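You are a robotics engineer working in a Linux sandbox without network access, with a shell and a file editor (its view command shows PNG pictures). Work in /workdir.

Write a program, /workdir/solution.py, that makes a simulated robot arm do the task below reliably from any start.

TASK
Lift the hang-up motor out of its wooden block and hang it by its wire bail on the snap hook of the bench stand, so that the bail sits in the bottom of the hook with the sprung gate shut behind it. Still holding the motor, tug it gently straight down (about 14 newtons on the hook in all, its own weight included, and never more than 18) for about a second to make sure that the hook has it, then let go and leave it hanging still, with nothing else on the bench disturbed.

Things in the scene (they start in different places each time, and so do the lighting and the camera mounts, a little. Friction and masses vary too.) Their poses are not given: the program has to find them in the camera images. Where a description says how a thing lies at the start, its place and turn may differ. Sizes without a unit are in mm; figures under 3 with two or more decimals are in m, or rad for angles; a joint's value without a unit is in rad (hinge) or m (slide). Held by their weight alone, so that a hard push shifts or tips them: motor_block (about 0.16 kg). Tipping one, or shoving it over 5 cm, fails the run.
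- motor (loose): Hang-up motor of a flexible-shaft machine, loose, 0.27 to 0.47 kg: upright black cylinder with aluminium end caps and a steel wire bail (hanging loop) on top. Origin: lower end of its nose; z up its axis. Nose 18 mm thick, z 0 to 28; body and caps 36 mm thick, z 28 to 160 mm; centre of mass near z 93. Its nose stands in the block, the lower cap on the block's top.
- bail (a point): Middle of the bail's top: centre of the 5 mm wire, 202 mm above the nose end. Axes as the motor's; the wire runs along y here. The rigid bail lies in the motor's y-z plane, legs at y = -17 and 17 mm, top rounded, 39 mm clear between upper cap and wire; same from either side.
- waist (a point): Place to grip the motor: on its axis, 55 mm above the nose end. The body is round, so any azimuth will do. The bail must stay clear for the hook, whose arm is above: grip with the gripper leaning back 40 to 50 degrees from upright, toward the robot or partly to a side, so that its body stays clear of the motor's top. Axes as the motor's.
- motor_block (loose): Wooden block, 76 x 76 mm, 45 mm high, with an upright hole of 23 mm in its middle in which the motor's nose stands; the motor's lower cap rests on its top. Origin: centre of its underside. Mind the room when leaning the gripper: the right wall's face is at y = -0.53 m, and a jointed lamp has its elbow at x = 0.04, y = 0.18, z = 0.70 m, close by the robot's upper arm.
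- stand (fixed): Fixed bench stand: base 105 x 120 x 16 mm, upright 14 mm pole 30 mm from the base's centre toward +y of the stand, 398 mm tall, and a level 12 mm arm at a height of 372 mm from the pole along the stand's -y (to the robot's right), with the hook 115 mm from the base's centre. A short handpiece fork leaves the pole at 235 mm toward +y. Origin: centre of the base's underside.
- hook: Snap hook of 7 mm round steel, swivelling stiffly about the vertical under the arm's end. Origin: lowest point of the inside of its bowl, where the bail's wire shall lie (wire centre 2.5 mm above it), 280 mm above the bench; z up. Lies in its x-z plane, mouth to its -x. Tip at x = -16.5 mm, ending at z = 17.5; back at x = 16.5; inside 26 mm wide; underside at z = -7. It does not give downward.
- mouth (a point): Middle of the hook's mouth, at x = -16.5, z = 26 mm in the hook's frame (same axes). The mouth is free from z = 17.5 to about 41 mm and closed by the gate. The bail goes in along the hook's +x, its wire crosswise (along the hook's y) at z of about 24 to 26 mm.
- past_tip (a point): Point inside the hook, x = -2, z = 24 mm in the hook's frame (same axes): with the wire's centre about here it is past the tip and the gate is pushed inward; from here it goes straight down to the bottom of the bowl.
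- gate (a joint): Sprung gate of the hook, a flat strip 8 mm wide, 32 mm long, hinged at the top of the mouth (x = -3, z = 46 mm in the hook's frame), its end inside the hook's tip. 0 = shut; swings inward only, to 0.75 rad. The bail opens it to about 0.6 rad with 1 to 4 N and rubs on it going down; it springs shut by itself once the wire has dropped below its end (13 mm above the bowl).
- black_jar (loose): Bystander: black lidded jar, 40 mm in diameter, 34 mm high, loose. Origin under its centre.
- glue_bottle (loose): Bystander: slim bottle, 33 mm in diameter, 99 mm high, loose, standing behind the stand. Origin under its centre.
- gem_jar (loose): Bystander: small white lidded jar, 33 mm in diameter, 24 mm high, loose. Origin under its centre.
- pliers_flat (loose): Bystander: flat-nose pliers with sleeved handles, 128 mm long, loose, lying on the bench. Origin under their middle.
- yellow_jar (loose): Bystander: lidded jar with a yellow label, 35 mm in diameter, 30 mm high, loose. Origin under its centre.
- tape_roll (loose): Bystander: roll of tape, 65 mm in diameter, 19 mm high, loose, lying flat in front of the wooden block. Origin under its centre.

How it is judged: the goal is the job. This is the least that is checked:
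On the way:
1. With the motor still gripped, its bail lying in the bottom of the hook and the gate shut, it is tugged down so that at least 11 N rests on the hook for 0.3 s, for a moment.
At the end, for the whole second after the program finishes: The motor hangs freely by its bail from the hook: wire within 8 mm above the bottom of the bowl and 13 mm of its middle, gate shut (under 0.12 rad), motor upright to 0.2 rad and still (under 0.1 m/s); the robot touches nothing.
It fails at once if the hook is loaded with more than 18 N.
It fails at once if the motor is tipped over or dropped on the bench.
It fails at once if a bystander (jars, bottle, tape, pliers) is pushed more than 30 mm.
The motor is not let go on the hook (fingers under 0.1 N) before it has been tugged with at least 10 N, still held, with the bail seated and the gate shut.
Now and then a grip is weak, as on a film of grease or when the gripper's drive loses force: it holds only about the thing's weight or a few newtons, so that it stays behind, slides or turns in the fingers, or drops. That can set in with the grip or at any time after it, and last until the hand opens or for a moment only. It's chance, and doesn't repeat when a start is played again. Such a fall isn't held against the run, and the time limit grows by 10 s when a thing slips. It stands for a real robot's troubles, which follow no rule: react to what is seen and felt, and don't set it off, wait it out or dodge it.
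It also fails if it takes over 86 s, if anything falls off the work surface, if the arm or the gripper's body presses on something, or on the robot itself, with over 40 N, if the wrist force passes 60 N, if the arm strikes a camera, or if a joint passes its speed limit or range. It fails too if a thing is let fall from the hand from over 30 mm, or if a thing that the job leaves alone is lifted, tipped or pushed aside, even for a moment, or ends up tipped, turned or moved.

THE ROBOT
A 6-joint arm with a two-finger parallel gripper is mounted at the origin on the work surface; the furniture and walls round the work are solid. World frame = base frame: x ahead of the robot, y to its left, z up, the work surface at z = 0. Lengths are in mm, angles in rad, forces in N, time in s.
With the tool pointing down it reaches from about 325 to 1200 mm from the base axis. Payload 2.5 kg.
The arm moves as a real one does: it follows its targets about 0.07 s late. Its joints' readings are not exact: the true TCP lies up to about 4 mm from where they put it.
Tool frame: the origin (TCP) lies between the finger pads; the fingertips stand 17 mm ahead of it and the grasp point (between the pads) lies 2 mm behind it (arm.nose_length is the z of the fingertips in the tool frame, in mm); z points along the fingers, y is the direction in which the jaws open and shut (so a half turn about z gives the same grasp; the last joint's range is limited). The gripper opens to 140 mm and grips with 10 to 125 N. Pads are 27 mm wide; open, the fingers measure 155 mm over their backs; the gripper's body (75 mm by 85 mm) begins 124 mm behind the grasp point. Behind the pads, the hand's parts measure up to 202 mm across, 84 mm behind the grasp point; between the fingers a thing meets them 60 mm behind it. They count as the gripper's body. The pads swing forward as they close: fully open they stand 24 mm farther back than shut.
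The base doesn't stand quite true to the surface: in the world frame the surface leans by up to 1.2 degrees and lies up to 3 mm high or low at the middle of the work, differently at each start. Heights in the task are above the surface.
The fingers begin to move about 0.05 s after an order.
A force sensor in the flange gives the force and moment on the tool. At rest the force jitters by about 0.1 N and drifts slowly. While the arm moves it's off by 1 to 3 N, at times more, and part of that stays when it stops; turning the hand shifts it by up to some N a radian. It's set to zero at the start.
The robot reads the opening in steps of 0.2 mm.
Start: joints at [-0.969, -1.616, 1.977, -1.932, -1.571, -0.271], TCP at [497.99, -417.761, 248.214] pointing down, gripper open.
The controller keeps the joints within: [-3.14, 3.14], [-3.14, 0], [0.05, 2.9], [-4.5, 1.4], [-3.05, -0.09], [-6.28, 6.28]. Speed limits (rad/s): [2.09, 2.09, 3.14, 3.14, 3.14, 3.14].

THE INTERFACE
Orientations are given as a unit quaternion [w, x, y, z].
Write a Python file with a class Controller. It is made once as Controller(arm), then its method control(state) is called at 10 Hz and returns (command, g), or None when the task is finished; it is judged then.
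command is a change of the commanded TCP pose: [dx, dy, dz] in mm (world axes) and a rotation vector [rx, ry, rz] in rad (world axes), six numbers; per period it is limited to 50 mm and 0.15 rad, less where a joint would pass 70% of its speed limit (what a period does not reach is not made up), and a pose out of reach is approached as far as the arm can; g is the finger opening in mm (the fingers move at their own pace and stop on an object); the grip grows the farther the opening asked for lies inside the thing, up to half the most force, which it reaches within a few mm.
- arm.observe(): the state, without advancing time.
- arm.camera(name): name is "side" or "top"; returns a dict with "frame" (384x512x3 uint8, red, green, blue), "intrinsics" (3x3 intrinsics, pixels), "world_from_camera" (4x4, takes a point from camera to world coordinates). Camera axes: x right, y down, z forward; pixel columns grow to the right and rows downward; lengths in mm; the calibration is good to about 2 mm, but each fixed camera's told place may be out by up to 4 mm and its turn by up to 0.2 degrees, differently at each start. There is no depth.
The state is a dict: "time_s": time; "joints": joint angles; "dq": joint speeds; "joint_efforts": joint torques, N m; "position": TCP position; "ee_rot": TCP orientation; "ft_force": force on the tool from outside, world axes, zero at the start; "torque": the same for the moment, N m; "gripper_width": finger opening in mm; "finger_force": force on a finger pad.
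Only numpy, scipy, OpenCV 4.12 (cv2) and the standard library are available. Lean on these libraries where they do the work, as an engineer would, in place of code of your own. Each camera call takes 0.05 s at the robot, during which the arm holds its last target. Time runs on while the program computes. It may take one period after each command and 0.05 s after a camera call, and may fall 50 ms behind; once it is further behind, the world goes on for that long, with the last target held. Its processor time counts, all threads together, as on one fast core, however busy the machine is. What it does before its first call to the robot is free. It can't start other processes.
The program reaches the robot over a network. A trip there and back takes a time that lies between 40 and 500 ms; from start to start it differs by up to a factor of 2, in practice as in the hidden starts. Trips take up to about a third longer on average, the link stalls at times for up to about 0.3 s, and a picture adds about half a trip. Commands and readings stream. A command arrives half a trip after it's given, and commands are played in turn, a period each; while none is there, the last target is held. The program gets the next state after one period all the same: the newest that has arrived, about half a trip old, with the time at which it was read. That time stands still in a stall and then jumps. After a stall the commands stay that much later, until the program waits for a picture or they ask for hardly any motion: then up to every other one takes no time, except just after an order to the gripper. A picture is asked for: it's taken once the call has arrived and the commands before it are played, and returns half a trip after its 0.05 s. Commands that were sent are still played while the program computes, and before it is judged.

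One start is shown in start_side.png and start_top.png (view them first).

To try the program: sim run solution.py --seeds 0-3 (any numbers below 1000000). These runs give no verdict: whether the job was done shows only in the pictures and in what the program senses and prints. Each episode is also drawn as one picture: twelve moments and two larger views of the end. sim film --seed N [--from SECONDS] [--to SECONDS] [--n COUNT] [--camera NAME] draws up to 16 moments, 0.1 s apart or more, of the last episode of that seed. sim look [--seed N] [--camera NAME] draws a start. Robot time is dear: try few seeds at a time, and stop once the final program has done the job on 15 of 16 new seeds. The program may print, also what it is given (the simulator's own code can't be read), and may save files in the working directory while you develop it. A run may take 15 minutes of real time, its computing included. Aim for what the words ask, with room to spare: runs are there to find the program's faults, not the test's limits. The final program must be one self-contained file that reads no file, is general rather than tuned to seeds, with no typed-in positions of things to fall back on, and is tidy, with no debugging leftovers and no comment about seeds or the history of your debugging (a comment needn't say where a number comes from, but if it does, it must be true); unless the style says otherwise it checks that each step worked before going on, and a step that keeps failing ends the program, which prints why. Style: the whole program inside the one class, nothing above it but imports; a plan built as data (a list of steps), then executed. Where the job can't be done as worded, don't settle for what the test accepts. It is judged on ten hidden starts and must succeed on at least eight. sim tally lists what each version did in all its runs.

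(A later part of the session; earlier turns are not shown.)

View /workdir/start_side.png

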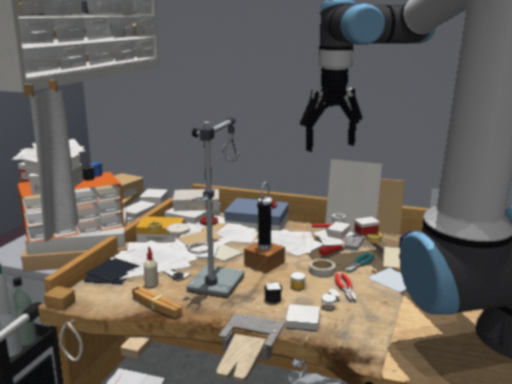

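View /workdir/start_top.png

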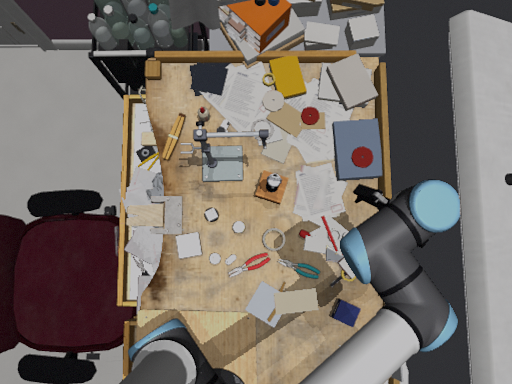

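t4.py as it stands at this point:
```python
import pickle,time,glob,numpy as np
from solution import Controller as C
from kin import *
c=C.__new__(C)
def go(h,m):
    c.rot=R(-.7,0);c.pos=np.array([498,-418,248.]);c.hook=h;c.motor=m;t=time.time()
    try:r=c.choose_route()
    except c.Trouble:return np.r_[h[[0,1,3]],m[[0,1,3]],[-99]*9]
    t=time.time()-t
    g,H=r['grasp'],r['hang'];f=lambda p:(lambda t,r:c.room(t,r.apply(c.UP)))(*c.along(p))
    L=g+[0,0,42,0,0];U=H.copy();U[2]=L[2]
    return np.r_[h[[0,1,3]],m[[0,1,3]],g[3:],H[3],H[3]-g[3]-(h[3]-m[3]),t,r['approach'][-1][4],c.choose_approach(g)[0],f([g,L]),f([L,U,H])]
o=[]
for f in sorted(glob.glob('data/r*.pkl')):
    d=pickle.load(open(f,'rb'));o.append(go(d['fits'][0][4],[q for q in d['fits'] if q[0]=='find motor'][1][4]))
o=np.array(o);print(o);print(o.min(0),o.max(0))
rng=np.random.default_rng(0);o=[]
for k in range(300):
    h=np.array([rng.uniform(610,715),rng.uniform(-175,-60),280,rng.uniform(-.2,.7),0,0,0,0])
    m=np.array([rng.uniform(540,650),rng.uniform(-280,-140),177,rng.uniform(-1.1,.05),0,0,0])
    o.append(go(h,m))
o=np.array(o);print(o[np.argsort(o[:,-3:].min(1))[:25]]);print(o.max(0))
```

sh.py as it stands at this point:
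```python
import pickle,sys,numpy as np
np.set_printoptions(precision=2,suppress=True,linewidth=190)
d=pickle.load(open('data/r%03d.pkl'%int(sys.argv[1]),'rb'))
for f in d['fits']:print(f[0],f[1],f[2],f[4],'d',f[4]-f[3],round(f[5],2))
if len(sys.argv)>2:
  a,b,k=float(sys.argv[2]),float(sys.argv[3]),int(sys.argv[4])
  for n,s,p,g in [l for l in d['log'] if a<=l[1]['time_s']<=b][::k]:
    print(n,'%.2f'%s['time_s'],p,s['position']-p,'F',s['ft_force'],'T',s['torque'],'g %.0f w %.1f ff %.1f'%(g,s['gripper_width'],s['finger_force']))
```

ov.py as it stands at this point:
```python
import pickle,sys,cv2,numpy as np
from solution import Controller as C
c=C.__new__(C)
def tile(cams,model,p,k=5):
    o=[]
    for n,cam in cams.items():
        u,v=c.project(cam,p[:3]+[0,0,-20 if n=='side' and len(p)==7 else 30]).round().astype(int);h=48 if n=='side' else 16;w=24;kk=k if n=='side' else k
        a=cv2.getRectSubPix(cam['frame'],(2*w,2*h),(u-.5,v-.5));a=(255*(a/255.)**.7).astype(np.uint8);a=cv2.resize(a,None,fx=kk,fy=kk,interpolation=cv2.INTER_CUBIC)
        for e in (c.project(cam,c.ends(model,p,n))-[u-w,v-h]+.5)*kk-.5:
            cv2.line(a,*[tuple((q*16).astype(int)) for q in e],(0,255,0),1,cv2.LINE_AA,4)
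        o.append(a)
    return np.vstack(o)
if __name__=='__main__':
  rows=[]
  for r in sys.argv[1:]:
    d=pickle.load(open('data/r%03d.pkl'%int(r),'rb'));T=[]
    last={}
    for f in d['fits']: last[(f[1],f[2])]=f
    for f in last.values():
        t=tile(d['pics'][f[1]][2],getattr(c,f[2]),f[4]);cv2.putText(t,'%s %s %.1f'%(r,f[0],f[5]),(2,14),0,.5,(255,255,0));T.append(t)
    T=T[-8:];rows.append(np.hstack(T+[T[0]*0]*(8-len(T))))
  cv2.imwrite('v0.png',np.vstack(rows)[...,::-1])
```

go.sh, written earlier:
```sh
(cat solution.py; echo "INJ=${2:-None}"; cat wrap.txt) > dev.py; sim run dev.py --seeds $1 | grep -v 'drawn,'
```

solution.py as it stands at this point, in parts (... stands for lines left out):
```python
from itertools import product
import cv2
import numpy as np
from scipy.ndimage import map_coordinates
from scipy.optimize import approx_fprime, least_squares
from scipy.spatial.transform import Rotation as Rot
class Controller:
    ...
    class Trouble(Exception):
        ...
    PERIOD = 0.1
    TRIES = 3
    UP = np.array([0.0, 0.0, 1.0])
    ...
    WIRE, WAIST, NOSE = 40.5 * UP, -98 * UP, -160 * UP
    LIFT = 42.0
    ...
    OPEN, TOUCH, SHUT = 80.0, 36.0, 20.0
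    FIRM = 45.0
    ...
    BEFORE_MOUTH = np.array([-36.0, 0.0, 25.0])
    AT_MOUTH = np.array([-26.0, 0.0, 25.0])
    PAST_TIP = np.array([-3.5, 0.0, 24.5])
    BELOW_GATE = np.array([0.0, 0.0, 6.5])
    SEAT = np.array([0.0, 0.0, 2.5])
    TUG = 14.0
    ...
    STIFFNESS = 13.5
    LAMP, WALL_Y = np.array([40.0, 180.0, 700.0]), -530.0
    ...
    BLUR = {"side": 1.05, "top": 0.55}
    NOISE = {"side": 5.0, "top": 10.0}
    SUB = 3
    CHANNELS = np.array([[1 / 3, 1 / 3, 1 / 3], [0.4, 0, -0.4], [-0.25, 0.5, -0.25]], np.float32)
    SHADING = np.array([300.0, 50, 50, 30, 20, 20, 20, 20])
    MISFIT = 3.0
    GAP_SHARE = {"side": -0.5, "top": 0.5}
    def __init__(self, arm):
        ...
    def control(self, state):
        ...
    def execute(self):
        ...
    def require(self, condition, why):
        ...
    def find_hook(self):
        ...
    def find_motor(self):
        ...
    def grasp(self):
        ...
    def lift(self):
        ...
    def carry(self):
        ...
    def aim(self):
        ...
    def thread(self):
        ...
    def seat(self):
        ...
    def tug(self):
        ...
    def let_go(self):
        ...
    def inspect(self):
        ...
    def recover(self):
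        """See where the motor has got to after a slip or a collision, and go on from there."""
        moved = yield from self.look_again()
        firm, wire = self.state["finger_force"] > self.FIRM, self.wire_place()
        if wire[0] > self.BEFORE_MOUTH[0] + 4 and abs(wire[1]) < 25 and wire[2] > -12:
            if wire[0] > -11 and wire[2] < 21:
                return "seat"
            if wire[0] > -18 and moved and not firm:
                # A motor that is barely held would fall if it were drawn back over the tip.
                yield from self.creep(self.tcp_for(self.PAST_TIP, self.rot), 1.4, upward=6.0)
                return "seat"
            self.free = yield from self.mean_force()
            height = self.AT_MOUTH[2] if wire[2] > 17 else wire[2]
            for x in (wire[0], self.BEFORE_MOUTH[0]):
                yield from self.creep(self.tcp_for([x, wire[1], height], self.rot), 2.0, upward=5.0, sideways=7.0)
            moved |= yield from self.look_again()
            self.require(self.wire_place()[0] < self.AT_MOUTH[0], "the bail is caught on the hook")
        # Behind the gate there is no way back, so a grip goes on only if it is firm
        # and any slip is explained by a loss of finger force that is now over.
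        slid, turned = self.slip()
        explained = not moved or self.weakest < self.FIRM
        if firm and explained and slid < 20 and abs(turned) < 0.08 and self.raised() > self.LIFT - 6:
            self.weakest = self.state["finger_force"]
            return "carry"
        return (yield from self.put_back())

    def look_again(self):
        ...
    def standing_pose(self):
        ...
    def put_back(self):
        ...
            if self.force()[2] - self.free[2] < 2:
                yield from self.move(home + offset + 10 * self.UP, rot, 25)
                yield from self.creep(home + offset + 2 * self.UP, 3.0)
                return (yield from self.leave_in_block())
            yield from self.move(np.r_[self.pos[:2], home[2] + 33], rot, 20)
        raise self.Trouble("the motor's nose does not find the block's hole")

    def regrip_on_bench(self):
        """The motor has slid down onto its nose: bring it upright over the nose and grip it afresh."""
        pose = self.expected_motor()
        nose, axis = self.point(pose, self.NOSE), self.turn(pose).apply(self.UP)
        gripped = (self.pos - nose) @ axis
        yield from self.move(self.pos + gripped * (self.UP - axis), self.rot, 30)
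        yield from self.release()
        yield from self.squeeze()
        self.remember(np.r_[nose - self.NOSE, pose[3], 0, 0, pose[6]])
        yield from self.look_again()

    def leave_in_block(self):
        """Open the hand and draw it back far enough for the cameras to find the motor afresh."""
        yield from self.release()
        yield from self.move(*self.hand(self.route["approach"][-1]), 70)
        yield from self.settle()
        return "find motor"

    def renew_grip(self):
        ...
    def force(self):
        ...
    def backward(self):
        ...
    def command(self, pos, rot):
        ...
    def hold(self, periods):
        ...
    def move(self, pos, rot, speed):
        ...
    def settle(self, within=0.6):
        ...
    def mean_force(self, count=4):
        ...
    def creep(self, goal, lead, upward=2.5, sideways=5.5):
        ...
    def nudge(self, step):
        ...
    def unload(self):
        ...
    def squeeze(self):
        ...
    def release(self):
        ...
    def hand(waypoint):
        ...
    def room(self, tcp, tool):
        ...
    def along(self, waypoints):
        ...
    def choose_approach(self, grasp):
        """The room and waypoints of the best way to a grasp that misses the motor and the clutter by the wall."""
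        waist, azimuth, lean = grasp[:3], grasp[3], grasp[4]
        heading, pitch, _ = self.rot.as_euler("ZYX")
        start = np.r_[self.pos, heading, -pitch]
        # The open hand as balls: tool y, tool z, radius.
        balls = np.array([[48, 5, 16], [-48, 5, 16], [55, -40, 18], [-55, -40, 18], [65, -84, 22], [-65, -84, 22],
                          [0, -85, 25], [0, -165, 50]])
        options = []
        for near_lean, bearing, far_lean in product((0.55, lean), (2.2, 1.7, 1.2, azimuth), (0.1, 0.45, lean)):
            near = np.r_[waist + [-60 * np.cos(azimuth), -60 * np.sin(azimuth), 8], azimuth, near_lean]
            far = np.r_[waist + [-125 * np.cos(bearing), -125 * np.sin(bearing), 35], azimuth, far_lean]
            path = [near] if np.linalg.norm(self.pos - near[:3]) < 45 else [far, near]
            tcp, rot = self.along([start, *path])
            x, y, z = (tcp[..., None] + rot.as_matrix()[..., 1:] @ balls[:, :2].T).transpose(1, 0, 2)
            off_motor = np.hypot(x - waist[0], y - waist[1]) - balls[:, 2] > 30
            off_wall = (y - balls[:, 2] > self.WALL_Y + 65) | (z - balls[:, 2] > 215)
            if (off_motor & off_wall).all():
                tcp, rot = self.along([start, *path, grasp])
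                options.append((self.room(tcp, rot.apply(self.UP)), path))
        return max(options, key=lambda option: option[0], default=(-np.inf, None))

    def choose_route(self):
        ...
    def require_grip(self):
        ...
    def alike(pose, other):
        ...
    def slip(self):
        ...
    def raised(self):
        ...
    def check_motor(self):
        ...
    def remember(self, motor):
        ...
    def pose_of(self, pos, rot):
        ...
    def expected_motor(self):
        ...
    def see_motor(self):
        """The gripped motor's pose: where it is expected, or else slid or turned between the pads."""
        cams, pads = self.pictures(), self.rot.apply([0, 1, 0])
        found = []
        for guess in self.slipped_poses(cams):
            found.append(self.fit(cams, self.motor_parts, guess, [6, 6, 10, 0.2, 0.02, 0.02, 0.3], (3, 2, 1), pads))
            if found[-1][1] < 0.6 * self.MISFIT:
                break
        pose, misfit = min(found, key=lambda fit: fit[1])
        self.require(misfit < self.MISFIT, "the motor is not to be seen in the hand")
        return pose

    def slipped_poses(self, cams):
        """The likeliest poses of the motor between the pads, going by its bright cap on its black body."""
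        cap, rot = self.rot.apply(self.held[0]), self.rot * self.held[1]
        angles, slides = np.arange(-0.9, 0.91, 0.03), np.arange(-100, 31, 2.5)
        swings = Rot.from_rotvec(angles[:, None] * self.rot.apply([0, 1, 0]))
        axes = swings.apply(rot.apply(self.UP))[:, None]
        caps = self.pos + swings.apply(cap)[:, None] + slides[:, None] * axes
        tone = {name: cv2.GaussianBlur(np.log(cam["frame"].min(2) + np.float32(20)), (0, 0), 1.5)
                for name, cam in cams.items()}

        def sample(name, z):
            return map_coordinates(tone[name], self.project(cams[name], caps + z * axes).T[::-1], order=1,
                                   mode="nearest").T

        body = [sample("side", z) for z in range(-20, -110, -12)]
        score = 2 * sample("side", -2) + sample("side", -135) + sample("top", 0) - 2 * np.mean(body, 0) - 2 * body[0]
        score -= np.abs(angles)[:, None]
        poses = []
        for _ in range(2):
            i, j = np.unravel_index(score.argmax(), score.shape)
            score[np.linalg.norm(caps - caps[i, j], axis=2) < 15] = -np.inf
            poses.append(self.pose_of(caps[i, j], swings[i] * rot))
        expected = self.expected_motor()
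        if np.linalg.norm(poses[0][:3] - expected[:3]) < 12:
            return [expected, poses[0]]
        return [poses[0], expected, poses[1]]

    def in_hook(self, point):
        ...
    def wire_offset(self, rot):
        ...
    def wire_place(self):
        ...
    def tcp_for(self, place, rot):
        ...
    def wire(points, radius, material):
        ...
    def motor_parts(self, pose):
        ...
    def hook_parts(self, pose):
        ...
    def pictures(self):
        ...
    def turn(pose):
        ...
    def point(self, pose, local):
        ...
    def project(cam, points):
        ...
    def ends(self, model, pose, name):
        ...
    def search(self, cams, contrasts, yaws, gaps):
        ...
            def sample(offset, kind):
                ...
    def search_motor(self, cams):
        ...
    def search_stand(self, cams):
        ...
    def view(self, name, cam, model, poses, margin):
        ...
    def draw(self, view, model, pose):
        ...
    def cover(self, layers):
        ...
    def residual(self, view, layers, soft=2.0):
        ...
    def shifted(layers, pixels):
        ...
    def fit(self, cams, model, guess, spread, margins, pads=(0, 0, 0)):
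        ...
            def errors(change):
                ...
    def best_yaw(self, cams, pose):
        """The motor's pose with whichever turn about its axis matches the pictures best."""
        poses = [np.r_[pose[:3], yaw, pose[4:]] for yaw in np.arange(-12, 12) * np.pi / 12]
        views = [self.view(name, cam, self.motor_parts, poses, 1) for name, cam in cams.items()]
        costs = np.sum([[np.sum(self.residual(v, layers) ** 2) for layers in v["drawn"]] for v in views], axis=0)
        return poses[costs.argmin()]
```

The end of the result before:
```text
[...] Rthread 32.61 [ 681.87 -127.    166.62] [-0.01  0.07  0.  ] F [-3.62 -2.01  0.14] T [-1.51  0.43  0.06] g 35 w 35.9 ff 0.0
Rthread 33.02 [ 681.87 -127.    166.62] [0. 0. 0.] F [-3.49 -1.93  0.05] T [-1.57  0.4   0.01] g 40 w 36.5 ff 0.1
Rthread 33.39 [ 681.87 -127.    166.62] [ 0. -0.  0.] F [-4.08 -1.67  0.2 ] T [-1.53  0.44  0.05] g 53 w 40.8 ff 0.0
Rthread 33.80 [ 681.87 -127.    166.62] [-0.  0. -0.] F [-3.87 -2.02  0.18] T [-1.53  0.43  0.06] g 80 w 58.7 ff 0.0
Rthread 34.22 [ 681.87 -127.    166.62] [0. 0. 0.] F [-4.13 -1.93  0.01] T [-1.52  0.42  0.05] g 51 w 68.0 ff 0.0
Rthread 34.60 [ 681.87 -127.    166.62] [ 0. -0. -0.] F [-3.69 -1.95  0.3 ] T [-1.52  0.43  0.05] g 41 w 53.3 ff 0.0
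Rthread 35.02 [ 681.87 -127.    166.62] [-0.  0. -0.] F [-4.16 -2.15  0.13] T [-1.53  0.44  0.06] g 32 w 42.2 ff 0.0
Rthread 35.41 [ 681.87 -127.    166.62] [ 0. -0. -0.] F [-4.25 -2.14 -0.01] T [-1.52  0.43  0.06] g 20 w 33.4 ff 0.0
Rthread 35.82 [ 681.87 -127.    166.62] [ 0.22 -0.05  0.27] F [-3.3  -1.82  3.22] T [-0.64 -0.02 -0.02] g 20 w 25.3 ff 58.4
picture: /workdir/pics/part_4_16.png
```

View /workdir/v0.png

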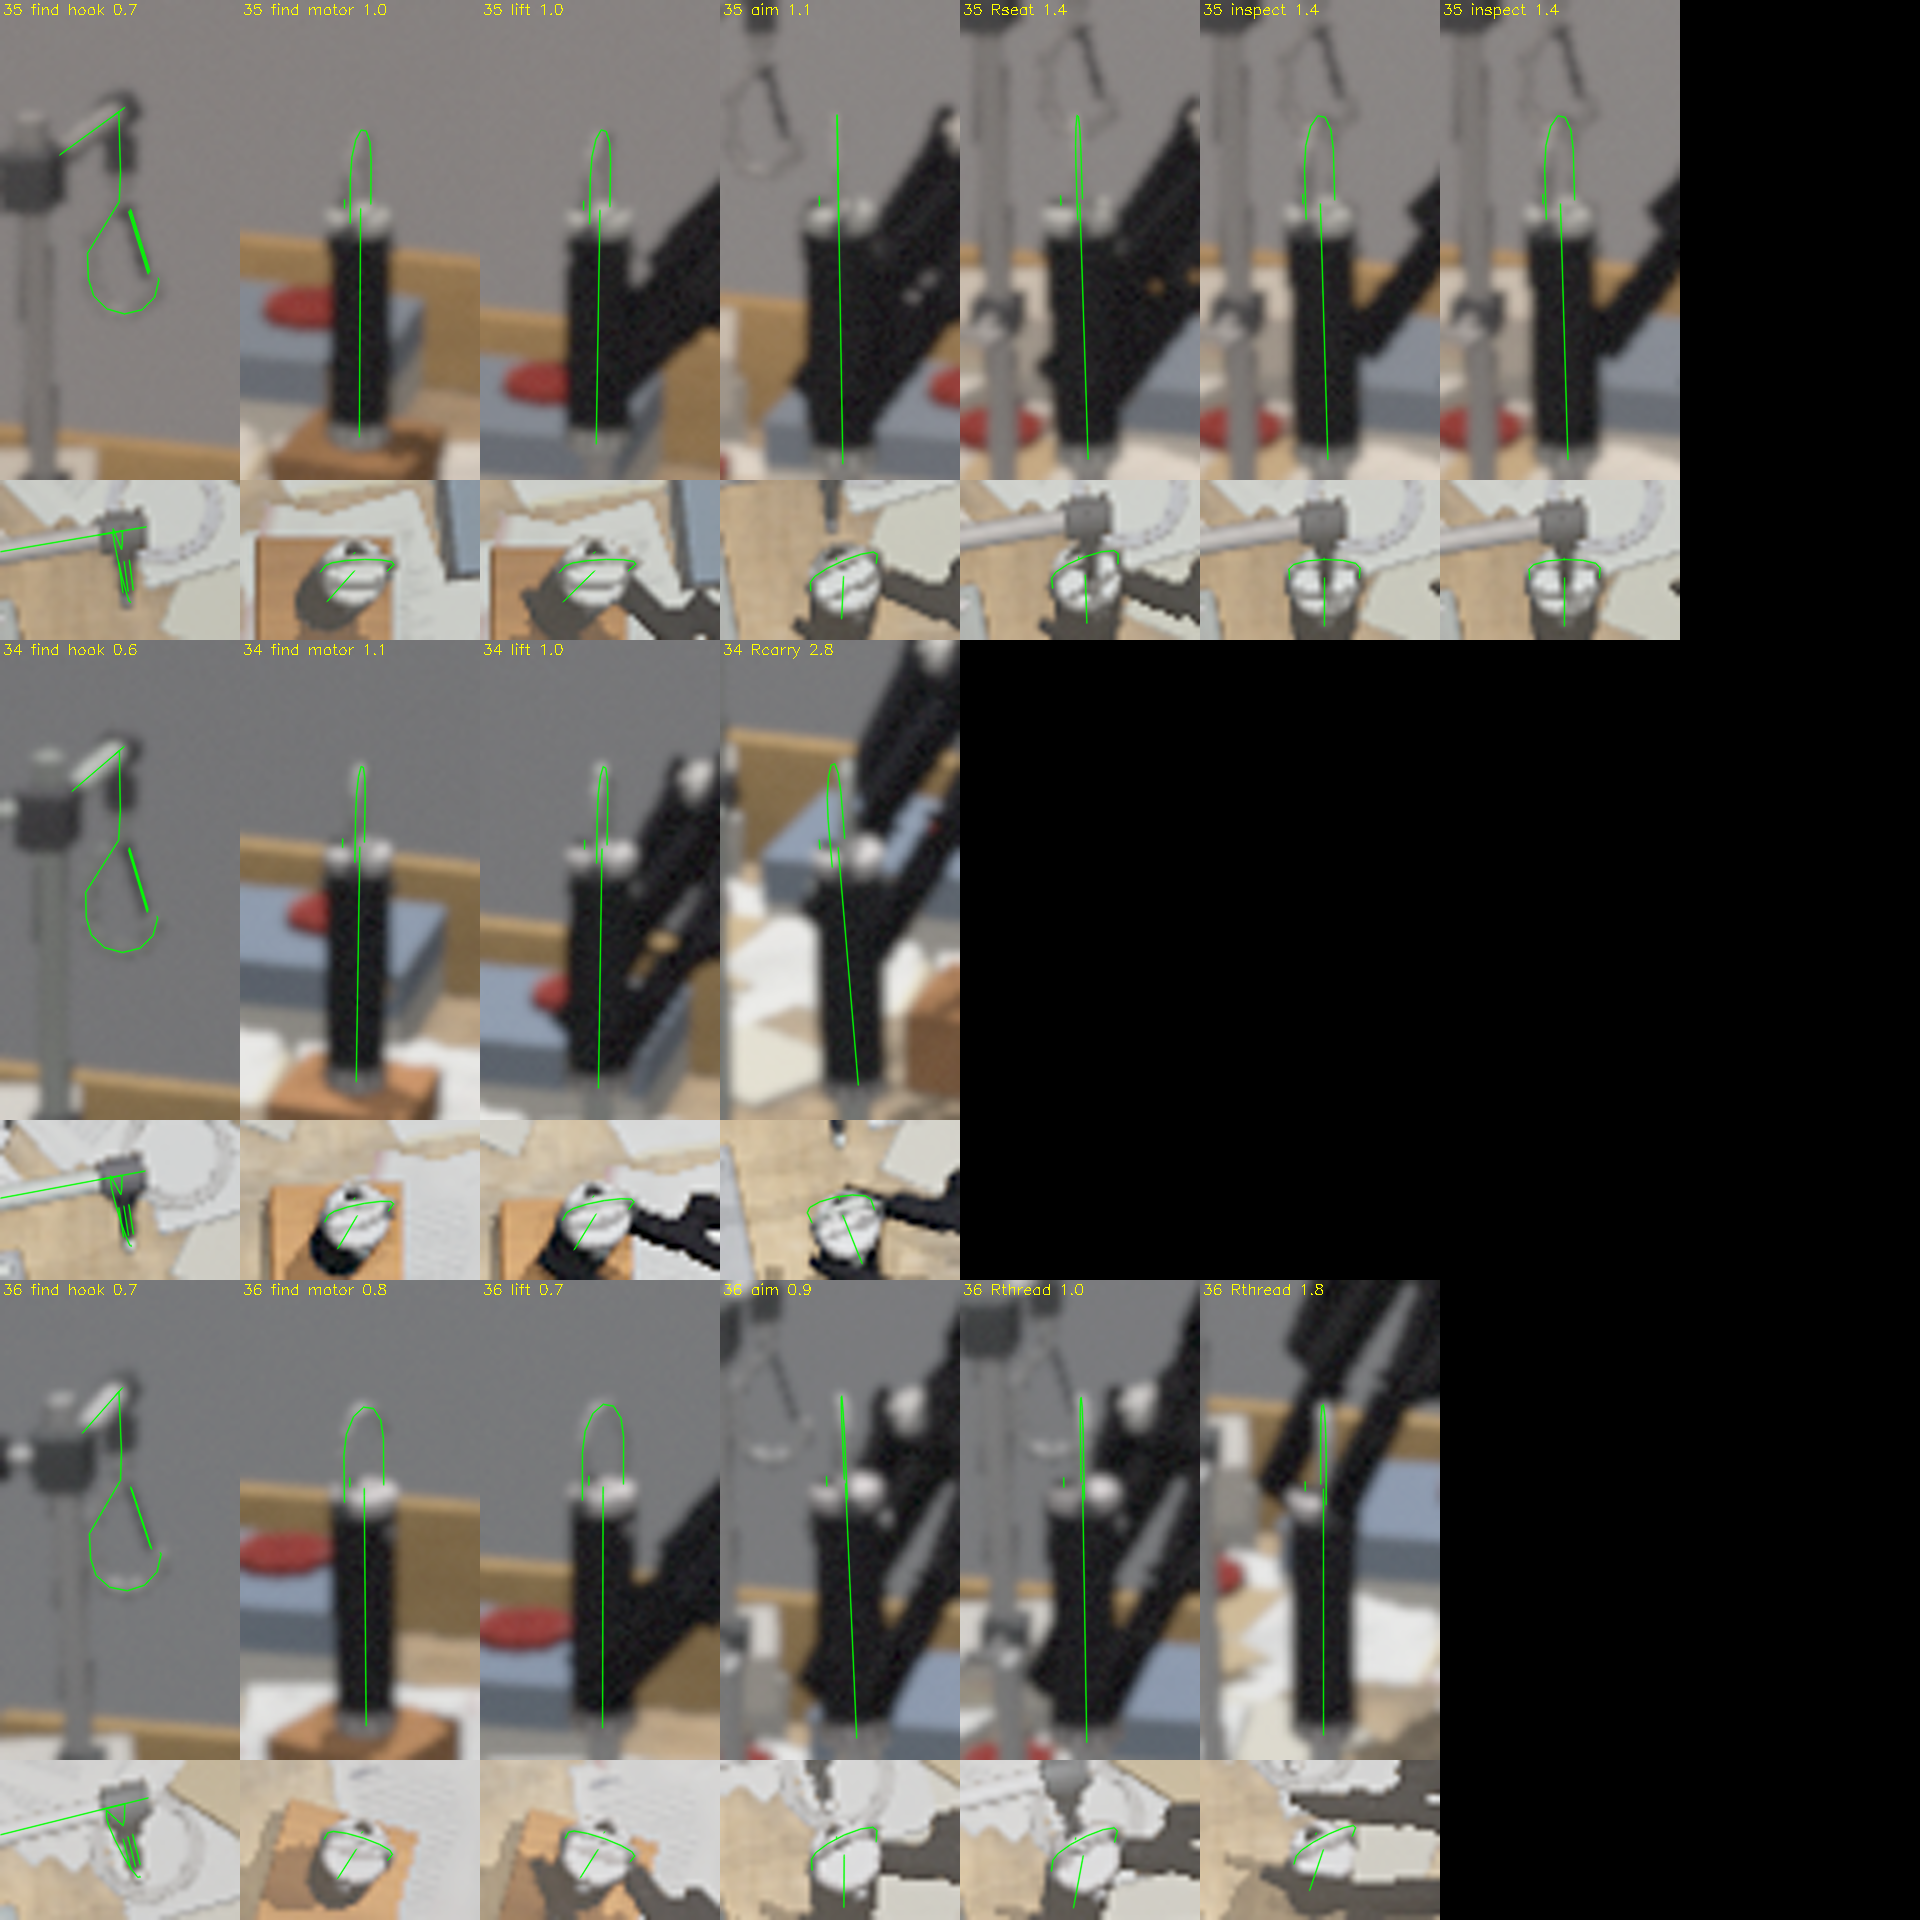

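```bash
cd /workdir; python3 - <<'E'
import pickle
L=pickle.load(open('data/r035.pkl','rb'))['log']
print([(l[0],l[1]['time_s'],round(l[1]['finger_force'])) for a,l in zip(L,L[1:]) if abs(a[1]['finger_force']-l[1]['finger_force'])>2][:10])
s=open('solution.py').read()
def rep(a,b):
    global s
    assert s.count(a)==1,a
    s=s.replace(a,b)
a=s.index("    def regrip_on_bench");b=s.index("    def leave_in_block")
s=s[:a]+'''    def regrip_on_bench(self):
        """The motor has slid down onto its nose: open and shut the fingers before it has time to topple."""
        for self.grip in (self.TOUCH + 6, self.TOUCH + 6, self.SHUT):
            yield from self.hold(1)
        yield from self.hold(12)
        yield from self.look_again()

'''+s[b:]
rep("if wire[0] > -18 and moved and not firm:","if wire[0] > -18 and wire[2] < self.AT_MOUTH[2] - 2 and not firm:")
rep('''            off_wall = (y - balls[:, 2] > self.WALL_Y + 65) | (z - balls[:, 2] > 215)
            if (off_motor & off_wall).all():
                tcp, rot = self.along([start, *path, grasp])
                options.append((self.room(tcp, rot.apply(self.UP)), path))''','''            off_wall = (y - balls[:, 2] - self.WALL_Y)[z - balls[:, 2] < 215].min() - 40
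            if off_motor.all():
                tcp, rot = self.along([start, *path, grasp])
                options.append((min(self.room(tcp, rot.apply(self.UP)), off_wall), path))''')
rep("product((0.55, lean), (2.2, 1.7, 1.2, azimuth), (0.1, 0.45, lean))","product((0.55, lean), (2.2, 1.7, 1.2, 0.8, azimuth), (0.1, 0.45, lean))")
rep('''        found = []
        for guess in self.slipped_poses(cams):
            found.append(self.fit(cams, self.motor_parts, guess, [6, 6, 10, 0.2, 0.02, 0.02, 0.3], (3, 2, 1), pads))
            if found[-1][1] < 0.6 * self.MISFIT:
                break
        pose, misfit = min(found, key=lambda fit: fit[1])
''','''
        def refined(guess):
            return self.fit(cams, self.motor_parts, guess, [6, 6, 10, 0.2, 0.02, 0.02, 0.3], (3, 2, 1), pads)

        pose, misfit = refined(self.expected_motor())
        if misfit > self.MISFIT / 2:
            fits = [(pose, misfit), *map(refined, self.slipped_poses(cams))]
            pose, misfit = refined(min(fits, key=lambda fit: fit[1])[0])
''')
rep('''        expected = self.expected_motor()
        if np.linalg.norm(poses[0][:3] - expected[:3]) < 12:
            return [expected, poses[0]]
        return [poses[0], expected, poses[1]]''','''        return poses''')
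rep("The likeliest poses","The two likeliest poses")
rep('''        for near_lean, bearing, far_lean in product(''','''        bearings = (2.2, 1.7, 1.2, 0.8, azimuth)
        for near_lean, bearing, far_lean in product(''')
rep("(0.55, lean), (2.2, 1.7, 1.2, 0.8, azimuth),","(0.55, lean), bearings,")
open('solution.py','w').write(s)
E
export OMP_NUM_THREADS=1 OPENBLAS_NUM_THREADS=1; python3 t4.py | cut -c1-130 | head -50
sh go.sh 16 "('carry',10,35.97,999)"; sh go.sh 15 "('thread',45,35.88,999)"
```

```text
[('grasp', 9.575, 18), ('grasp', 9.6667, 45), ('grasp', 9.7667, 61), ('aim', 17.5833, 69), ('tug', 34.5583, 1), ('Rtug', 47.7583, 18), ('Rtug', 47.8667, 46), ('Rtug', 47.9583, 62), ('let go', 51.8583, 50), ('let go', 51.9583, 30)]
[[ 667.11 -115.54    0.3   587.08 -150.84   -0.16    0.9     0.79    1.36    0.      0.37    0.55   17.04   45.64   54.63]
 [ 687.85 -104.03    0.16  556.75 -209.93   -0.92    0.6     0.79    1.67    0.      0.24    0.55   19.95   36.59   39.74]
 [ 612.74 -106.32    0.13  566.23 -270.24   -0.12    0.9     0.79    1.15   -0.      0.44    0.55   14.85   15.1    16.96]
 [ 635.86 -168.69    0.19  577.6  -209.15   -0.91    0.5     0.79    1.3    -0.3     0.53    0.79   20.91   28.49   28.77]
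 [ 665.62 -109.77    0.29  580.22 -203.41   -0.37    0.7     0.79    1.37    0.      0.32    0.55   20.17   44.05   53.35]
 [ 682.4  -119.59    0.03  589.76 -212.49   -0.77    0.5     0.79    1.3    -0.      0.5     0.55   22.25   39.29   47.37]
 [ 709.74 -100.03    0.27  644.13 -268.26   -0.8    -0.1     0.79    0.96    0.      0.54    0.79   20.84   76.83   41.15]
 [ 686.25  -66.47   -0.05  589.04 -232.63   -0.3     1.      0.79    1.26   -0.      0.51    0.55   26.26   35.64   44.06]
 [ 622.39 -136.11    0.04  549.73 -193.45   -0.07    1.1     0.79    1.21    0.      0.18    0.55   18.7    58.28   47.48]
 [ 615.   -115.66    0.18  561.04 -218.88   -0.59    0.6     0.79    1.37   -0.      0.18    0.55   20.81   38.36   44.69]
 [ 630.36 -113.95    0.53  570.52 -211.5    -0.74    0.7     0.72    1.97    0.      0.14    0.55   20.96   38.     35.58]
 [ 691.72 -105.5     0.23  641.11 -257.72   -0.52    0.3     0.79    1.05    0.      0.15    0.55   20.51   78.16   44.6 ]
 [ 684.   -100.82    0.3   585.84 -143.99   -0.45    0.9     0.79    1.65    0.      0.4     0.55   15.69   35.45   39.76]
 [ 673.68 -111.65    0.23  601.94 -262.47    0.18    0.9     0.72    1.11    0.15    0.21    0.55   21.39   35.26   35.75]
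 [ 703.91 -121.01    0.49  572.84 -230.74   -0.33    0.4     0.79    1.22   -0.      0.13    0.79   23.25   37.04   47.51]
 [ 684.   -100.82    0.3   585.84 -144.     -0.45    0.9     0.79    1.65    0.      0.31    0.55   15.68   35.41   39.86]
 [ 670.57 -140.36    0.15  609.25 -177.64   -0.19    0.7     0.79    1.04   -0.      0.15    0.55   19.69   43.86   49.15]
 [ 673.37 -111.22    0.07  617.78 -210.22    0.46    1.      0.86    0.91    0.3     0.12    0.55   26.09   34.14   29.33]
 [ 691.71 -114.53    0.19  593.27 -207.45   -0.23    0.6     0.79    1.02    0.      0.15    0.55   22.38   47.19   45.51]
 [ 661.   -141.51    0.37  587.13 -202.28   -0.19    0.7     0.79    1.26   -0.      0.14    0.55   20.61   45.87   45.67]
 [ 633.32 -196.17    0.42  554.16 -279.53   -0.25    0.3     0.79    0.97    0.      0.25    0.55   13.84   46.54   51.34]
 [ 669.53 -111.55    0.29  600.38 -213.44    0.07    0.8     0.79    1.02   -0.      0.11    0.55   23.65   79.7    37.71]
 [ 602.39 -102.16    0.37  556.94 -221.86   -0.66    0.6     0.79    1.63    0.      0.12    0.55   21.04   40.68   50.88]
 [ 702.63 -111.37    0.57  584.72 -249.94   -0.11    0.2     0.79    0.88    0.      0.14    0.79   20.72   39.67   40.  ]
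 [ 678.09 -116.75    0.69  573.08 -204.15   -0.63    0.6     0.72    1.91    0.      0.15    0.55   20.51   25.49   25.79]
 [ 677.78 -114.5     0.53  561.79 -150.62    0.14    1.      0.79    1.39    0.      0.42    0.55   14.19   46.11   43.26]
 [ 708.37 -107.98    0.48  614.54 -248.61   -0.63    0.      0.79    1.11    0.      0.31    0.79   21.89   49.65   48.66]
 [ 692.99  -98.11    0.21  604.61 -137.74   -0.45    0.9     0.79    1.56    0.      0.33    0.55   16.69   42.66   48.45]
 [ 627.52 -120.24   -0.06  592.39 -262.15   -0.82    0.5     0.79    1.26    0.      0.35    0.55   18.66   73.14   50.86]
 [ 644.55 -120.98    0.48  573.16 -262.27    0.09    0.7     0.79    1.09   -0.      0.12    0.55   18.93   57.35   45.94]
 [ 671.57 -118.8     0.33  604.81 -163.28    0.29    1.      0.79    1.04   -0.      0.44    0.55   19.74   73.52   45.65]
 [ 685.83 -122.03    0.6   586.99 -261.28   -1.04    0.1     0.72    1.74    0.      0.32    0.72   18.85   26.21   28.31]
 [ 685.83 -122.03    0.6   586.97 -261.23   -1.04    0.1     0.72    1.74    0.      0.44    0.72   18.83   26.2    28.26]
 [ 678.96 -102.04    0.3   606.4  -224.8     0.17    1.      0.79    1.13    0.      0.26    0.55   26.55   35.73   45.44]
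 [ 676.3  -109.43    0.23  602.46 -277.68   -0.01    0.7     0.86    0.93    0.      0.16    0.55   19.04   30.92   31.34]
 [ 703.91 -121.01    0.49  572.82 -230.73   -0.33    0.4     0.79    1.23    0.      0.13    0.79   23.24   36.95   47.46]]
[ 602.39 -196.17   -0.06  549.73 -279.53   -1.04   -0.1     0.72    0.88   -0.3     0.11    0.55   13.84   15.1    16.96] [ 709.74
[[ 643.43 -168.91    0.7   586.62 -185.01   -0.77    1.3     0.72    2.77    0.      0.26    0.55   20.89   39.81    0.79]
 [ 670.9  -153.02    0.68  551.82 -216.71   -0.65    0.5     0.72    1.82    0.      0.12    0.72   19.92    9.4     2.15]
 [ 695.87 -146.68    0.57  559.52 -212.79   -0.95    0.5     0.72    2.02    0.      0.15    0.72   20.03   10.22    3.17]
 [ 675.8  -166.15    0.49  553.57 -184.61   -0.64    1.5     0.72    2.63    0.      0.09    0.55   18.4    26.7     5.2 ]
 [ 617.72 -166.91    0.58  609.75 -210.48   -0.91    0.2     0.72    1.69    0.      0.24    0.72    8.92   16.43    5.53]
 [ 611.55 -159.08    0.53  576.54 -201.72   -1.04    0.5     0.72    2.06    0.      0.14    0.72   20.02   11.37    8.63]
 [ 709.76 -171.49   -0.14  543.06 -186.77   -0.85    0.5     0.86    1.21   -0.      0.3     0.86   13.79   10.05   19.88]
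 [ 661.69  -97.76    0.13  545.06 -145.01   -0.5     1.1     0.79    1.73    0.      0.24    0.55   10.12   48.71   48.14]
 [ 659.11 -133.38    0.27  543.24 -147.15   -0.86    1.2     0.72    2.33    0.      0.13    0.55   10.49   46.08   36.15]
 [ 700.03 -171.14    0.46  559.32 -159.15   -0.48    1.5     0.72    2.43    0.      0.22    0.55   15.95   46.05   10.56]
 [ 617.8   -69.58   -0.07  550.43 -144.11   -0.33    1.2     0.79    1.47    0.      1.46    0.55   11.     64.47   41.18]
 [ 688.75 -156.15    0.42  579.12 -151.88   -0.24    0.7     0.79    1.36   -0.      0.67    0.79   12.21   13.51   13.95]
 [ 638.23 -132.56    0.56  540.21 -155.4    -0.72    1.4     0.72    2.68   -0.      0.22    0.55   12.23   63.58   33.61]
seed 16: ran (90.33 s, 11.73 s of it while the program computed)
  peaks (forces smoothed over 0.04 s; joint_speed as a share of its limit): {'wrist_N': 13.15, 'joint_speed': 0.31}
  printed:
    data/r037.pkl
    inject 15.725
    16.0 s, carry: the grip is weak.
    39.7 s, grasp: the grip is weak.
    68.4 s, seat: the bail stops above the bottom of the hook.
    tug [ 0.49  1.16 13.46] [-2.72 -4.94  2.83]
    86.0 s, inspect: the motor still swings.
    The motor has been tugged and hangs still on the hook.
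    ['find hook 0.0', 'find motor 0.6', 'grasp 3.7', 'lift 11.7', 'carry 14.3', 'Rcarry 16.0', 'find motor 33.2', 'grasp 33.9', 'Rgrasp 39.7', 'find motor 42.7', 'grasp 43.5', 'lift 47.6', 'carry 50.2', 'aim 52.8', 'thread 55.7', 'seat 62.2', 'Rseat 68.4', 'seat 69.0', 'tug 70.3', 'let go 80.0', 'inspect 84.0', 'inspect 86.0']
1 run
seed 15: ran (61.58 s, 6.09 s of it while the program computed)
  peaks (forces smoothed over 0.04 s; joint_speed as a share of its limit): {'wrist_N': 13.13, 'joint_speed': 0.35}
  printed:
    data/r038.pkl
    inject 23.2833
    23.6 s, thread: the grip is weak.
    33.5 s, seat: the bail stops above the bottom of the hook.
    45.6 s, tug: the fingers slide on the motor at a load of 4.1 N.
    Opening the hand on the hook for a fresh grip.
    tug [-1.04 -0.03 13.66] [-0.86 -1.83 -0.43]
    The motor has been tugged and hangs still on the hook.
    ['find hook 0.0', 'find motor 0.6', 'grasp 3.2', 'lift 10.4', 'carry 13.2', 'aim 16.1', 'thread 18.8', 'Rthread 23.6', 'seat 28.9', 'Rseat 33.5', 'seat 34.2', 'tug 35.3', 'Rtug 45.6', 'tug 49.2', 'let go 54.1', 'inspect 57.8']
1 run
```

```bash
cd /workdir; python3 sh.py 37 50 81 5| cut -c1-150; python3 ov.py 37
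```

View /workdir/v0.png

```text
find hook 0 hook_parts [ 678.96 -102.04  284.05    0.3     0.      0.01   -2.75    0.19] d [4.96 1.96 4.05 0.12 0.   0.01 5.25 0.01] 0.58
find motor 1 motor_parts [ 606.24 -224.9   182.58    0.16   -0.01   -0.     -3.3 ] d [ 4.24 -4.9   1.54  0.16 -0.01 -0.   -0.55] 1.46
find motor 1 motor_parts [ 606.37 -224.76  182.3     0.16   -0.01    0.     -3.17] d [ 0.13  0.14 -0.28 -0.1  -0.    0.    0.13] 1.05
lift 2 motor_parts [ 609.31 -226.21  223.84    0.14   -0.      0.     -3.23] d [ 2.93 -1.45 -0.46 -0.02  0.01  0.   -0.48] 1.02
Rcarry 3 motor_parts [ 634.74 -115.08  223.22    0.22    0.12   -0.08   -2.15] d [-9.93 -2.22 -1.98 -0.06  0.13 -0.08  0.6 ] 6.15
Rcarry 3 motor_parts [ 642.93 -115.15  164.53    0.09    0.06   -0.03   -2.15] d [ 1.43  2.89  4.65 -0.19 -0.1   0.06  0.6 ] 2.75
Rcarry 3 motor_parts [ 650.88 -108.92  164.79    0.09   -0.09    0.05   -3.65] d [ 1.72 -3.95  3.67 -0.19  0.15 -0.09 -0.9 ] 2.96
Rcarry 3 motor_parts [ 645.74 -111.91  164.85    0.29   -0.      0.     -2.44] d [ 2.81  3.25  0.32  0.2  -0.06  0.03 -0.29] 1.62
Rcarry 4 motor_parts [ 643.6  -115.53  165.27    0.34    0.01   -0.01   -2.94] d [-2.14 -3.63  0.42  0.05  0.01 -0.01 -0.19] 1.16
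Rcarry 5 motor_parts [ 607.68 -227.63  223.74    0.13    0.01   -0.01   -2.73] d [-0.41  0.97 -0.09 -0.07 -0.   -0.    0.02] 1.15
find motor 6 motor_parts [ 608.51 -227.13  181.95    0.2    -0.01   -0.     -3.66] d [ 2.51 -3.13  0.9   0.2  -0.01 -0.   -0.91] 1.65
find motor 6 motor_parts [ 608.75 -227.14  181.83    0.19   -0.01   -0.     -3.53] d [ 0.23 -0.01 -0.12 -0.07 -0.    0.    0.14] 1.15
find motor 7 motor_parts [ 611.57 -229.12  182.01    0.15   -0.01   -0.     -3.4 ] d [ 1.57 -5.12  0.96  0.15 -0.01 -0.   -0.65] 1.54
find motor 7 motor_parts [ 611.54 -229.14  181.97    0.16   -0.01   -0.     -3.2 ] d [-0.03 -0.02 -0.03 -0.1  -0.   -0.    0.2 ] 1.04
lift 8 motor_parts [ 614.55 -230.06  224.54    0.12   -0.01    0.01   -3.21] d [ 3.01 -0.92  0.56 -0.04  0.    0.01 -0.46] 0.8
aim 9 motor_parts [ 644.12 -113.39  268.62    0.32   -0.01    0.01   -3.04] d [-0.34 -0.17 -0.19  0.06  0.01 -0.   -0.29] 1.05
Rseat 10 motor_parts [ 678.63 -104.05  248.81    0.38    0.09   -0.05   -3.33] d [ 0.06 -1.73 -2.34  0.06  0.09 -0.06 -0.58] 1.48
inspect 11 motor_parts [ 681.25 -107.27  244.5     0.2    -0.02   -0.03   -4.48] d [ 2.59 -5.26 -1.54 -0.18 -0.02 -0.04 -1.73] 1.92
inspect 12 motor_parts [ 680.83 -102.63  246.97    0.24   -0.01    0.03   -1.66] d [ 2.17 -0.62  0.93 -0.14 -0.01  0.02  1.09] 1.64
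inspect 13 motor_parts [ 680.66 -101.68  247.65    0.1    -0.02    0.04   -1.31] d [ 2.    0.33  1.6  -0.28 -0.02  0.03  1.44] 1.87
inspect 14 motor_parts [ 680.22 -103.99  246.58    0.19   -0.      0.02   -2.98] d [ 1.56 -1.98  0.54 -0.19 -0.    0.02 -0.23] 1.49
carry 50.69 [ 613.43 -223.59  125.98] [-1.88 -6.56 -0.21] F [ 4.02  4.88 -0.77] T [-1.67  1.27  0.13] g 20 w 32.9 ff 61.4
carry 51.21 [ 628.51 -165.03  125.98] [-11.38 -43.69  -0.2 ] F [3.82 4.34 0.27] T [-1.77  1.21  0.1 ] g 20 w 32.9 ff 61.4
carry 51.70 [ 641.25 -115.52  125.98] [ -7.56 -28.63  -0.22] F [ 4.07  4.72 -0.48] T [-1.81  1.02  0.11] g 20 w 32.9 ff 61.4
carry 52.15 [ 641.68 -113.83  144.27] [ -0.26   0.11 -18.35] F [ 3.81  5.93 -0.66] T [-1.84  0.99  0.14] g 20 w 32.9 ff 61.4
carry 52.71 [ 641.68 -113.83  170.26] [ -0.17   0.08 -17.43] F [ 4.2   5.66 -0.21] T [-1.84  0.95  0.11] g 20 w 32.9 ff 61.4
aim 53.21 [ 642.06 -113.7   170.26] [-0.54 -0.06 -0.19] F [ 3.95  5.79 -0.76] T [-1.83  0.98  0.15] g 20 w 32.9 ff 61.4
aim 54.79 [ 650.19 -110.95  170.36] [-6.44 -2.03 -0.3 ] F [ 3.7   5.44 -0.09] T [-1.85  0.96  0.13] g 20 w 32.9 ff 61.4
aim 55.31 [ 651.65 -110.45  170.37] [-0.38  0.02 -0.24] F [ 3.69  5.86 -0.34] T [-1.82  0.98  0.14] g 20 w 32.9 ff 61.4
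thread 55.81 [ 652.54 -110.18  170.35] [-1.07 -0.19 -0.21] F [ 3.8   6.01 -0.07] T [-1.83  0.98  0.15] g 20 w 32.9 ff 61.4
thread 56.32 [ 654.16 -109.67  170.3 ] [-1.38 -0.29 -0.2 ] F [ 3.5   5.82 -0.42] T [-1.83  0.99  0.14] g 20 w 32.9 ff 61.4
thread 56.82 [ 655.82 -109.15  170.25] [-1.38 -0.29 -0.2 ] F [ 4.13  5.8  -0.32] T [-1.83  0.96  0.13] g 20 w 32.9 ff 61.4
thread 57.32 [ 657.49 -108.63  170.19] [-1.38 -0.29 -0.2 ] F [ 3.72  5.8  -0.1 ] T [-1.84  0.97  0.14] g 20 w 32.9 ff 61.4
thread 57.82 [ 659.03 -108.15  170.15] [-1.38 -0.29 -0.21] F [ 3.54  5.6  -0.  ] T [-1.84  0.98  0.12] g 20 w 32.9 ff 61.4
thread 58.32 [ 660.73 -107.62  170.09] [-1.38 -0.28 -0.21] F [ 3.85  5.06 -0.16] T [-1.85  0.96  0.12] g 20 w 32.9 ff 61.4
thread 58.81 [ 662.36 -107.11  170.04] [-1.39 -0.28 -0.21] F [ 4.06  5.08 -0.22] T [-1.85  0.95  0.12] g 20 w 32.9 ff 61.4
thread 59.32 [ 664.11 -106.57  169.99] [-1.38 -0.29 -0.2 ] F [ 4.11  5.32 -0.34] T [-1.85  0.96  0.12] g 20 w 32.9 ff 61.4
thread 59.77 [ 665.62 -106.1   169.94] [-1.38 -0.29 -0.21] F [ 3.63  5.37 -0.48] T [-1.82  0.99  0.19] g 20 w 32.8 ff 61.3
thread 60.32 [ 667.41 -105.54  169.89] [-1.38 -0.3  -0.2 ] F [ 3.92  5.4  -0.41] T [-1.83  0.98  0.18] g 20 w 32.6 ff 61.3
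thread 60.81 [ 669.01 -105.04  169.84] [-1.38 -0.28 -0.21] F [3.32 5.75 0.1 ] T [-1.75  0.98  0.25] g 20 w 32.3 ff 61.3
thread 61.31 [ 670.6  -104.55  169.79] [-1.39 -0.25 -0.21] F [2.83 6.26 0.13] T [-1.66  1.03  0.4 ] g 20 w 32.3 ff 61.3
thread 61.80 [ 672.31 -104.01  169.73] [-1.39 -0.26 -0.21] F [2.98 6.04 0.72] T [-1.67  1.    0.38] g 20 w 32.1 ff 61.3
seat 62.30 [ 673.24 -103.72  169.05] [-0.7  -0.04  0.41] F [2.59 5.75 0.15] T [-1.75  1.06  0.38] g 20 w 31.9 ff 61.4
seat 62.80 [ 673.53 -103.63  167.45] [-0.39  0.01  0.95] F [2.94 5.69 0.26] T [-1.72  0.98  0.29] g 20 w 31.9 ff 61.3
seat 63.31 [ 673.82 -103.53  165.82] [-0.38  0.    0.95] F [3.39 5.09 0.72] T [-1.71  0.96  0.25] g 20 w 31.9 ff 61.3
seat 63.82 [ 674.1  -103.44  164.23] [-0.37  0.    0.91] F [3.88 5.51 0.22] T [-1.71  0.92  0.2 ] g 20 w 31.9 ff 61.4
seat 64.29 [ 674.38 -103.34  162.65] [-0.39  0.01  0.95] F [3.58 5.45 0.05] T [-1.75  0.97  0.22] g 20 w 31.9 ff 61.4
seat 64.80 [ 674.66 -103.25  161.07] [-0.42  0.02  0.88] F [ 3.81  5.61 -0.05] T [-1.92  1.02  0.16] g 20 w 31.9 ff 61.3
seat 65.30 [ 674.95 -103.16  159.43] [-0.41  0.02  0.95] F [ 3.75  6.15 -0.16] T [-1.84  0.98  0.14] g 20 w 31.9 ff 61.5
seat 65.82 [ 675.23 -103.06  157.85] [-0.39  0.02  0.86] F [ 3.77  6.03 -0.16] T [-1.81  0.97  0.15] g 20 w 31.9 ff 61.4
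seat 66.31 [ 675.51 -102.97  156.26] [-0.37  0.03  0.91] F [4.01 6.55 0.17] T [-1.73  0.91  0.11] g 20 w 31.9 ff 61.4
seat 66.82 [ 675.78 -102.88  154.75] [-0.31  0.01  0.92] F [4.88 6.   0.83] T [-1.63  0.78 -0.  ] g 20 w 31.9 ff 61.4
seat 67.30 [ 676.04 -102.8   153.32] [-0.26  0.    0.97] F [5.33 6.07 1.38] T [-1.49  0.67 -0.08] g 20 w 31.9 ff 61.4
seat 67.81 [ 676.13 -102.77  152.79] [ 0.14 -0.03  0.38] F [4.74 6.48 6.02] T [-0.45  0.15  0.07] g 20 w 31.9 ff 61.6
seat 68.32 [ 676.13 -102.77  152.79] [ 0.21 -0.05  0.29] F [4.99 6.32 6.05] T [-0.44  0.14  0.04] g 20 w 31.9 ff 61.5
seat 70.04 [ 676.13 -102.77  152.79] [ 0.21 -0.05  0.29] F [4.76 6.34 6.24] T [-0.44  0.13  0.04] g 20 w 31.9 ff 61.5
tug 70.55 [ 676.13 -102.77  152.53] [ 0.2  -0.05  0.54] F [5.09 6.21 6.31] T [-0.44  0.13  0.04] g 20 w 31.9 ff 61.5
tug 71.05 [ 676.14 -102.78  152.03] [ 0.35 -0.11  0.6 ] F [4.76 6.3  8.36] T [ 0.04 -0.15 -0.01] g 20 w 31.9 ff 61.7
tug 71.55 [ 676.15 -102.78  151.83] [ 0.36 -0.12  0.69] F [5.12 6.75 8.31] T [ 0.07 -0.19 -0.05] g 20 w 31.9 ff 61.7
tug 72.06 [ 676.16 -102.76  151.44] [ 0.46 -0.15  0.74] F [ 5.06  6.81 10.37] T [ 0.57 -0.43  0.01] g 20 w 31.9 ff 61.7
tug 72.55 [ 676.16 -102.76  151.44] [ 0.47 -0.15  0.62] F [5.8  6.78 9.43] T [ 0.37 -0.39 -0.11] g 20 w 31.9 ff 61.7
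tug 73.06 [ 676.23 -102.75  150.94] [ 0.49 -0.18  0.97] F [ 5.52  6.81 10.73] T [ 0.67 -0.54 -0.06] g 20 w 31.9 ff 61.7
tug 73.56 [ 676.23 -102.75  150.94] [ 0.57 -0.19  0.76] F [ 5.69  6.73 10.98] T [ 0.73 -0.6  -0.11] g 20 w 31.9 ff 61.7
tug 74.05 [ 676.29 -102.74  150.56] [ 0.56 -0.21  1.01] F [ 5.76  6.94 11.93] T [ 0.89 -0.69 -0.1 ] g 20 w 31.9 ff 61.8
tug 74.56 [ 676.29 -102.74  150.56] [ 0.61 -0.2   0.81] F [ 6.09  7.47 11.37] T [ 0.86 -0.7  -0.16] g 20 w 31.9 ff 61.7
tug 75.05 [ 676.39 -102.69  150.2 ] [ 0.62 -0.25  1.09] F [ 5.32  7.14 13.51] T [ 1.27 -0.85  0.01] g 20 w 31.9 ff 61.8
tug 75.55 [ 676.39 -102.69  150.2 ] [ 0.7  -0.23  0.94] F [ 5.69  7.52 13.01] T [ 1.24 -0.88 -0.08] g 20 w 31.9 ff 61.7
tug 76.06 [ 676.45 -102.62  149.96] [ 0.68 -0.27  1.08] F [ 5.97  7.03 13.5 ] T [ 1.24 -0.91 -0.13] g 20 w 31.9 ff 61.8
tug 76.53 [ 676.45 -102.62  149.96] [ 0.75 -0.25  0.99] F [ 5.52  7.54 14.18] T [ 1.4  -0.96 -0.08] g 20 w 31.9 ff 61.8
tug 77.04 [ 676.51 -102.55  149.79] [ 0.73 -0.29  1.12] F [ 5.39  7.38 14.77] T [ 1.51 -1.01 -0.03] g 20 w 31.9 ff 61.9
tug 77.55 [ 676.51 -102.55  149.79] [ 0.76 -0.26  1.01] F [ 5.88  7.62 14.07] T [ 1.37 -1.   -0.15] g 20 w 31.9 ff 61.8
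tug 78.06 [ 676.59 -102.47  149.63] [ 0.74 -0.3   1.13] F [ 5.55  7.49 14.9 ] T [ 1.61 -1.06 -0.02] g 20 w 31.9 ff 61.9
tug 78.53 [ 676.59 -102.47  149.63] [ 0.76 -0.25  1.01] F [ 6.28  7.7  14.33] T [ 1.38 -1.02 -0.19] g 20 w 31.9 ff 61.8
tug 79.04 [ 676.7  -102.39  149.46] [ 0.72 -0.3   1.14] F [ 5.54  7.87 15.12] T [ 1.59 -1.07 -0.06] g 20 w 31.9 ff 61.9
tug 79.56 [ 676.7  -102.39  149.46] [ 0.83 -0.27  1.11] F [ 5.31  7.61 15.66] T [ 1.73 -1.13 -0.01] g 20 w 31.9 ff 61.9
let go 80.04 [ 676.7  -102.39  149.46] [ 0.83 -0.28  1.11] F [ 5.31  7.66 15.55] T [ 1.74 -1.12 -0.01] g 20 w 31.9 ff 61.9
let go 80.56 [ 676.7  -102.39  150.33] [ 0.67 -0.22  0.42] F [ 6.32  7.53 11.2 ] T [ 0.8  -0.72 -0.25] g 20 w 31.9 ff 61.7
```

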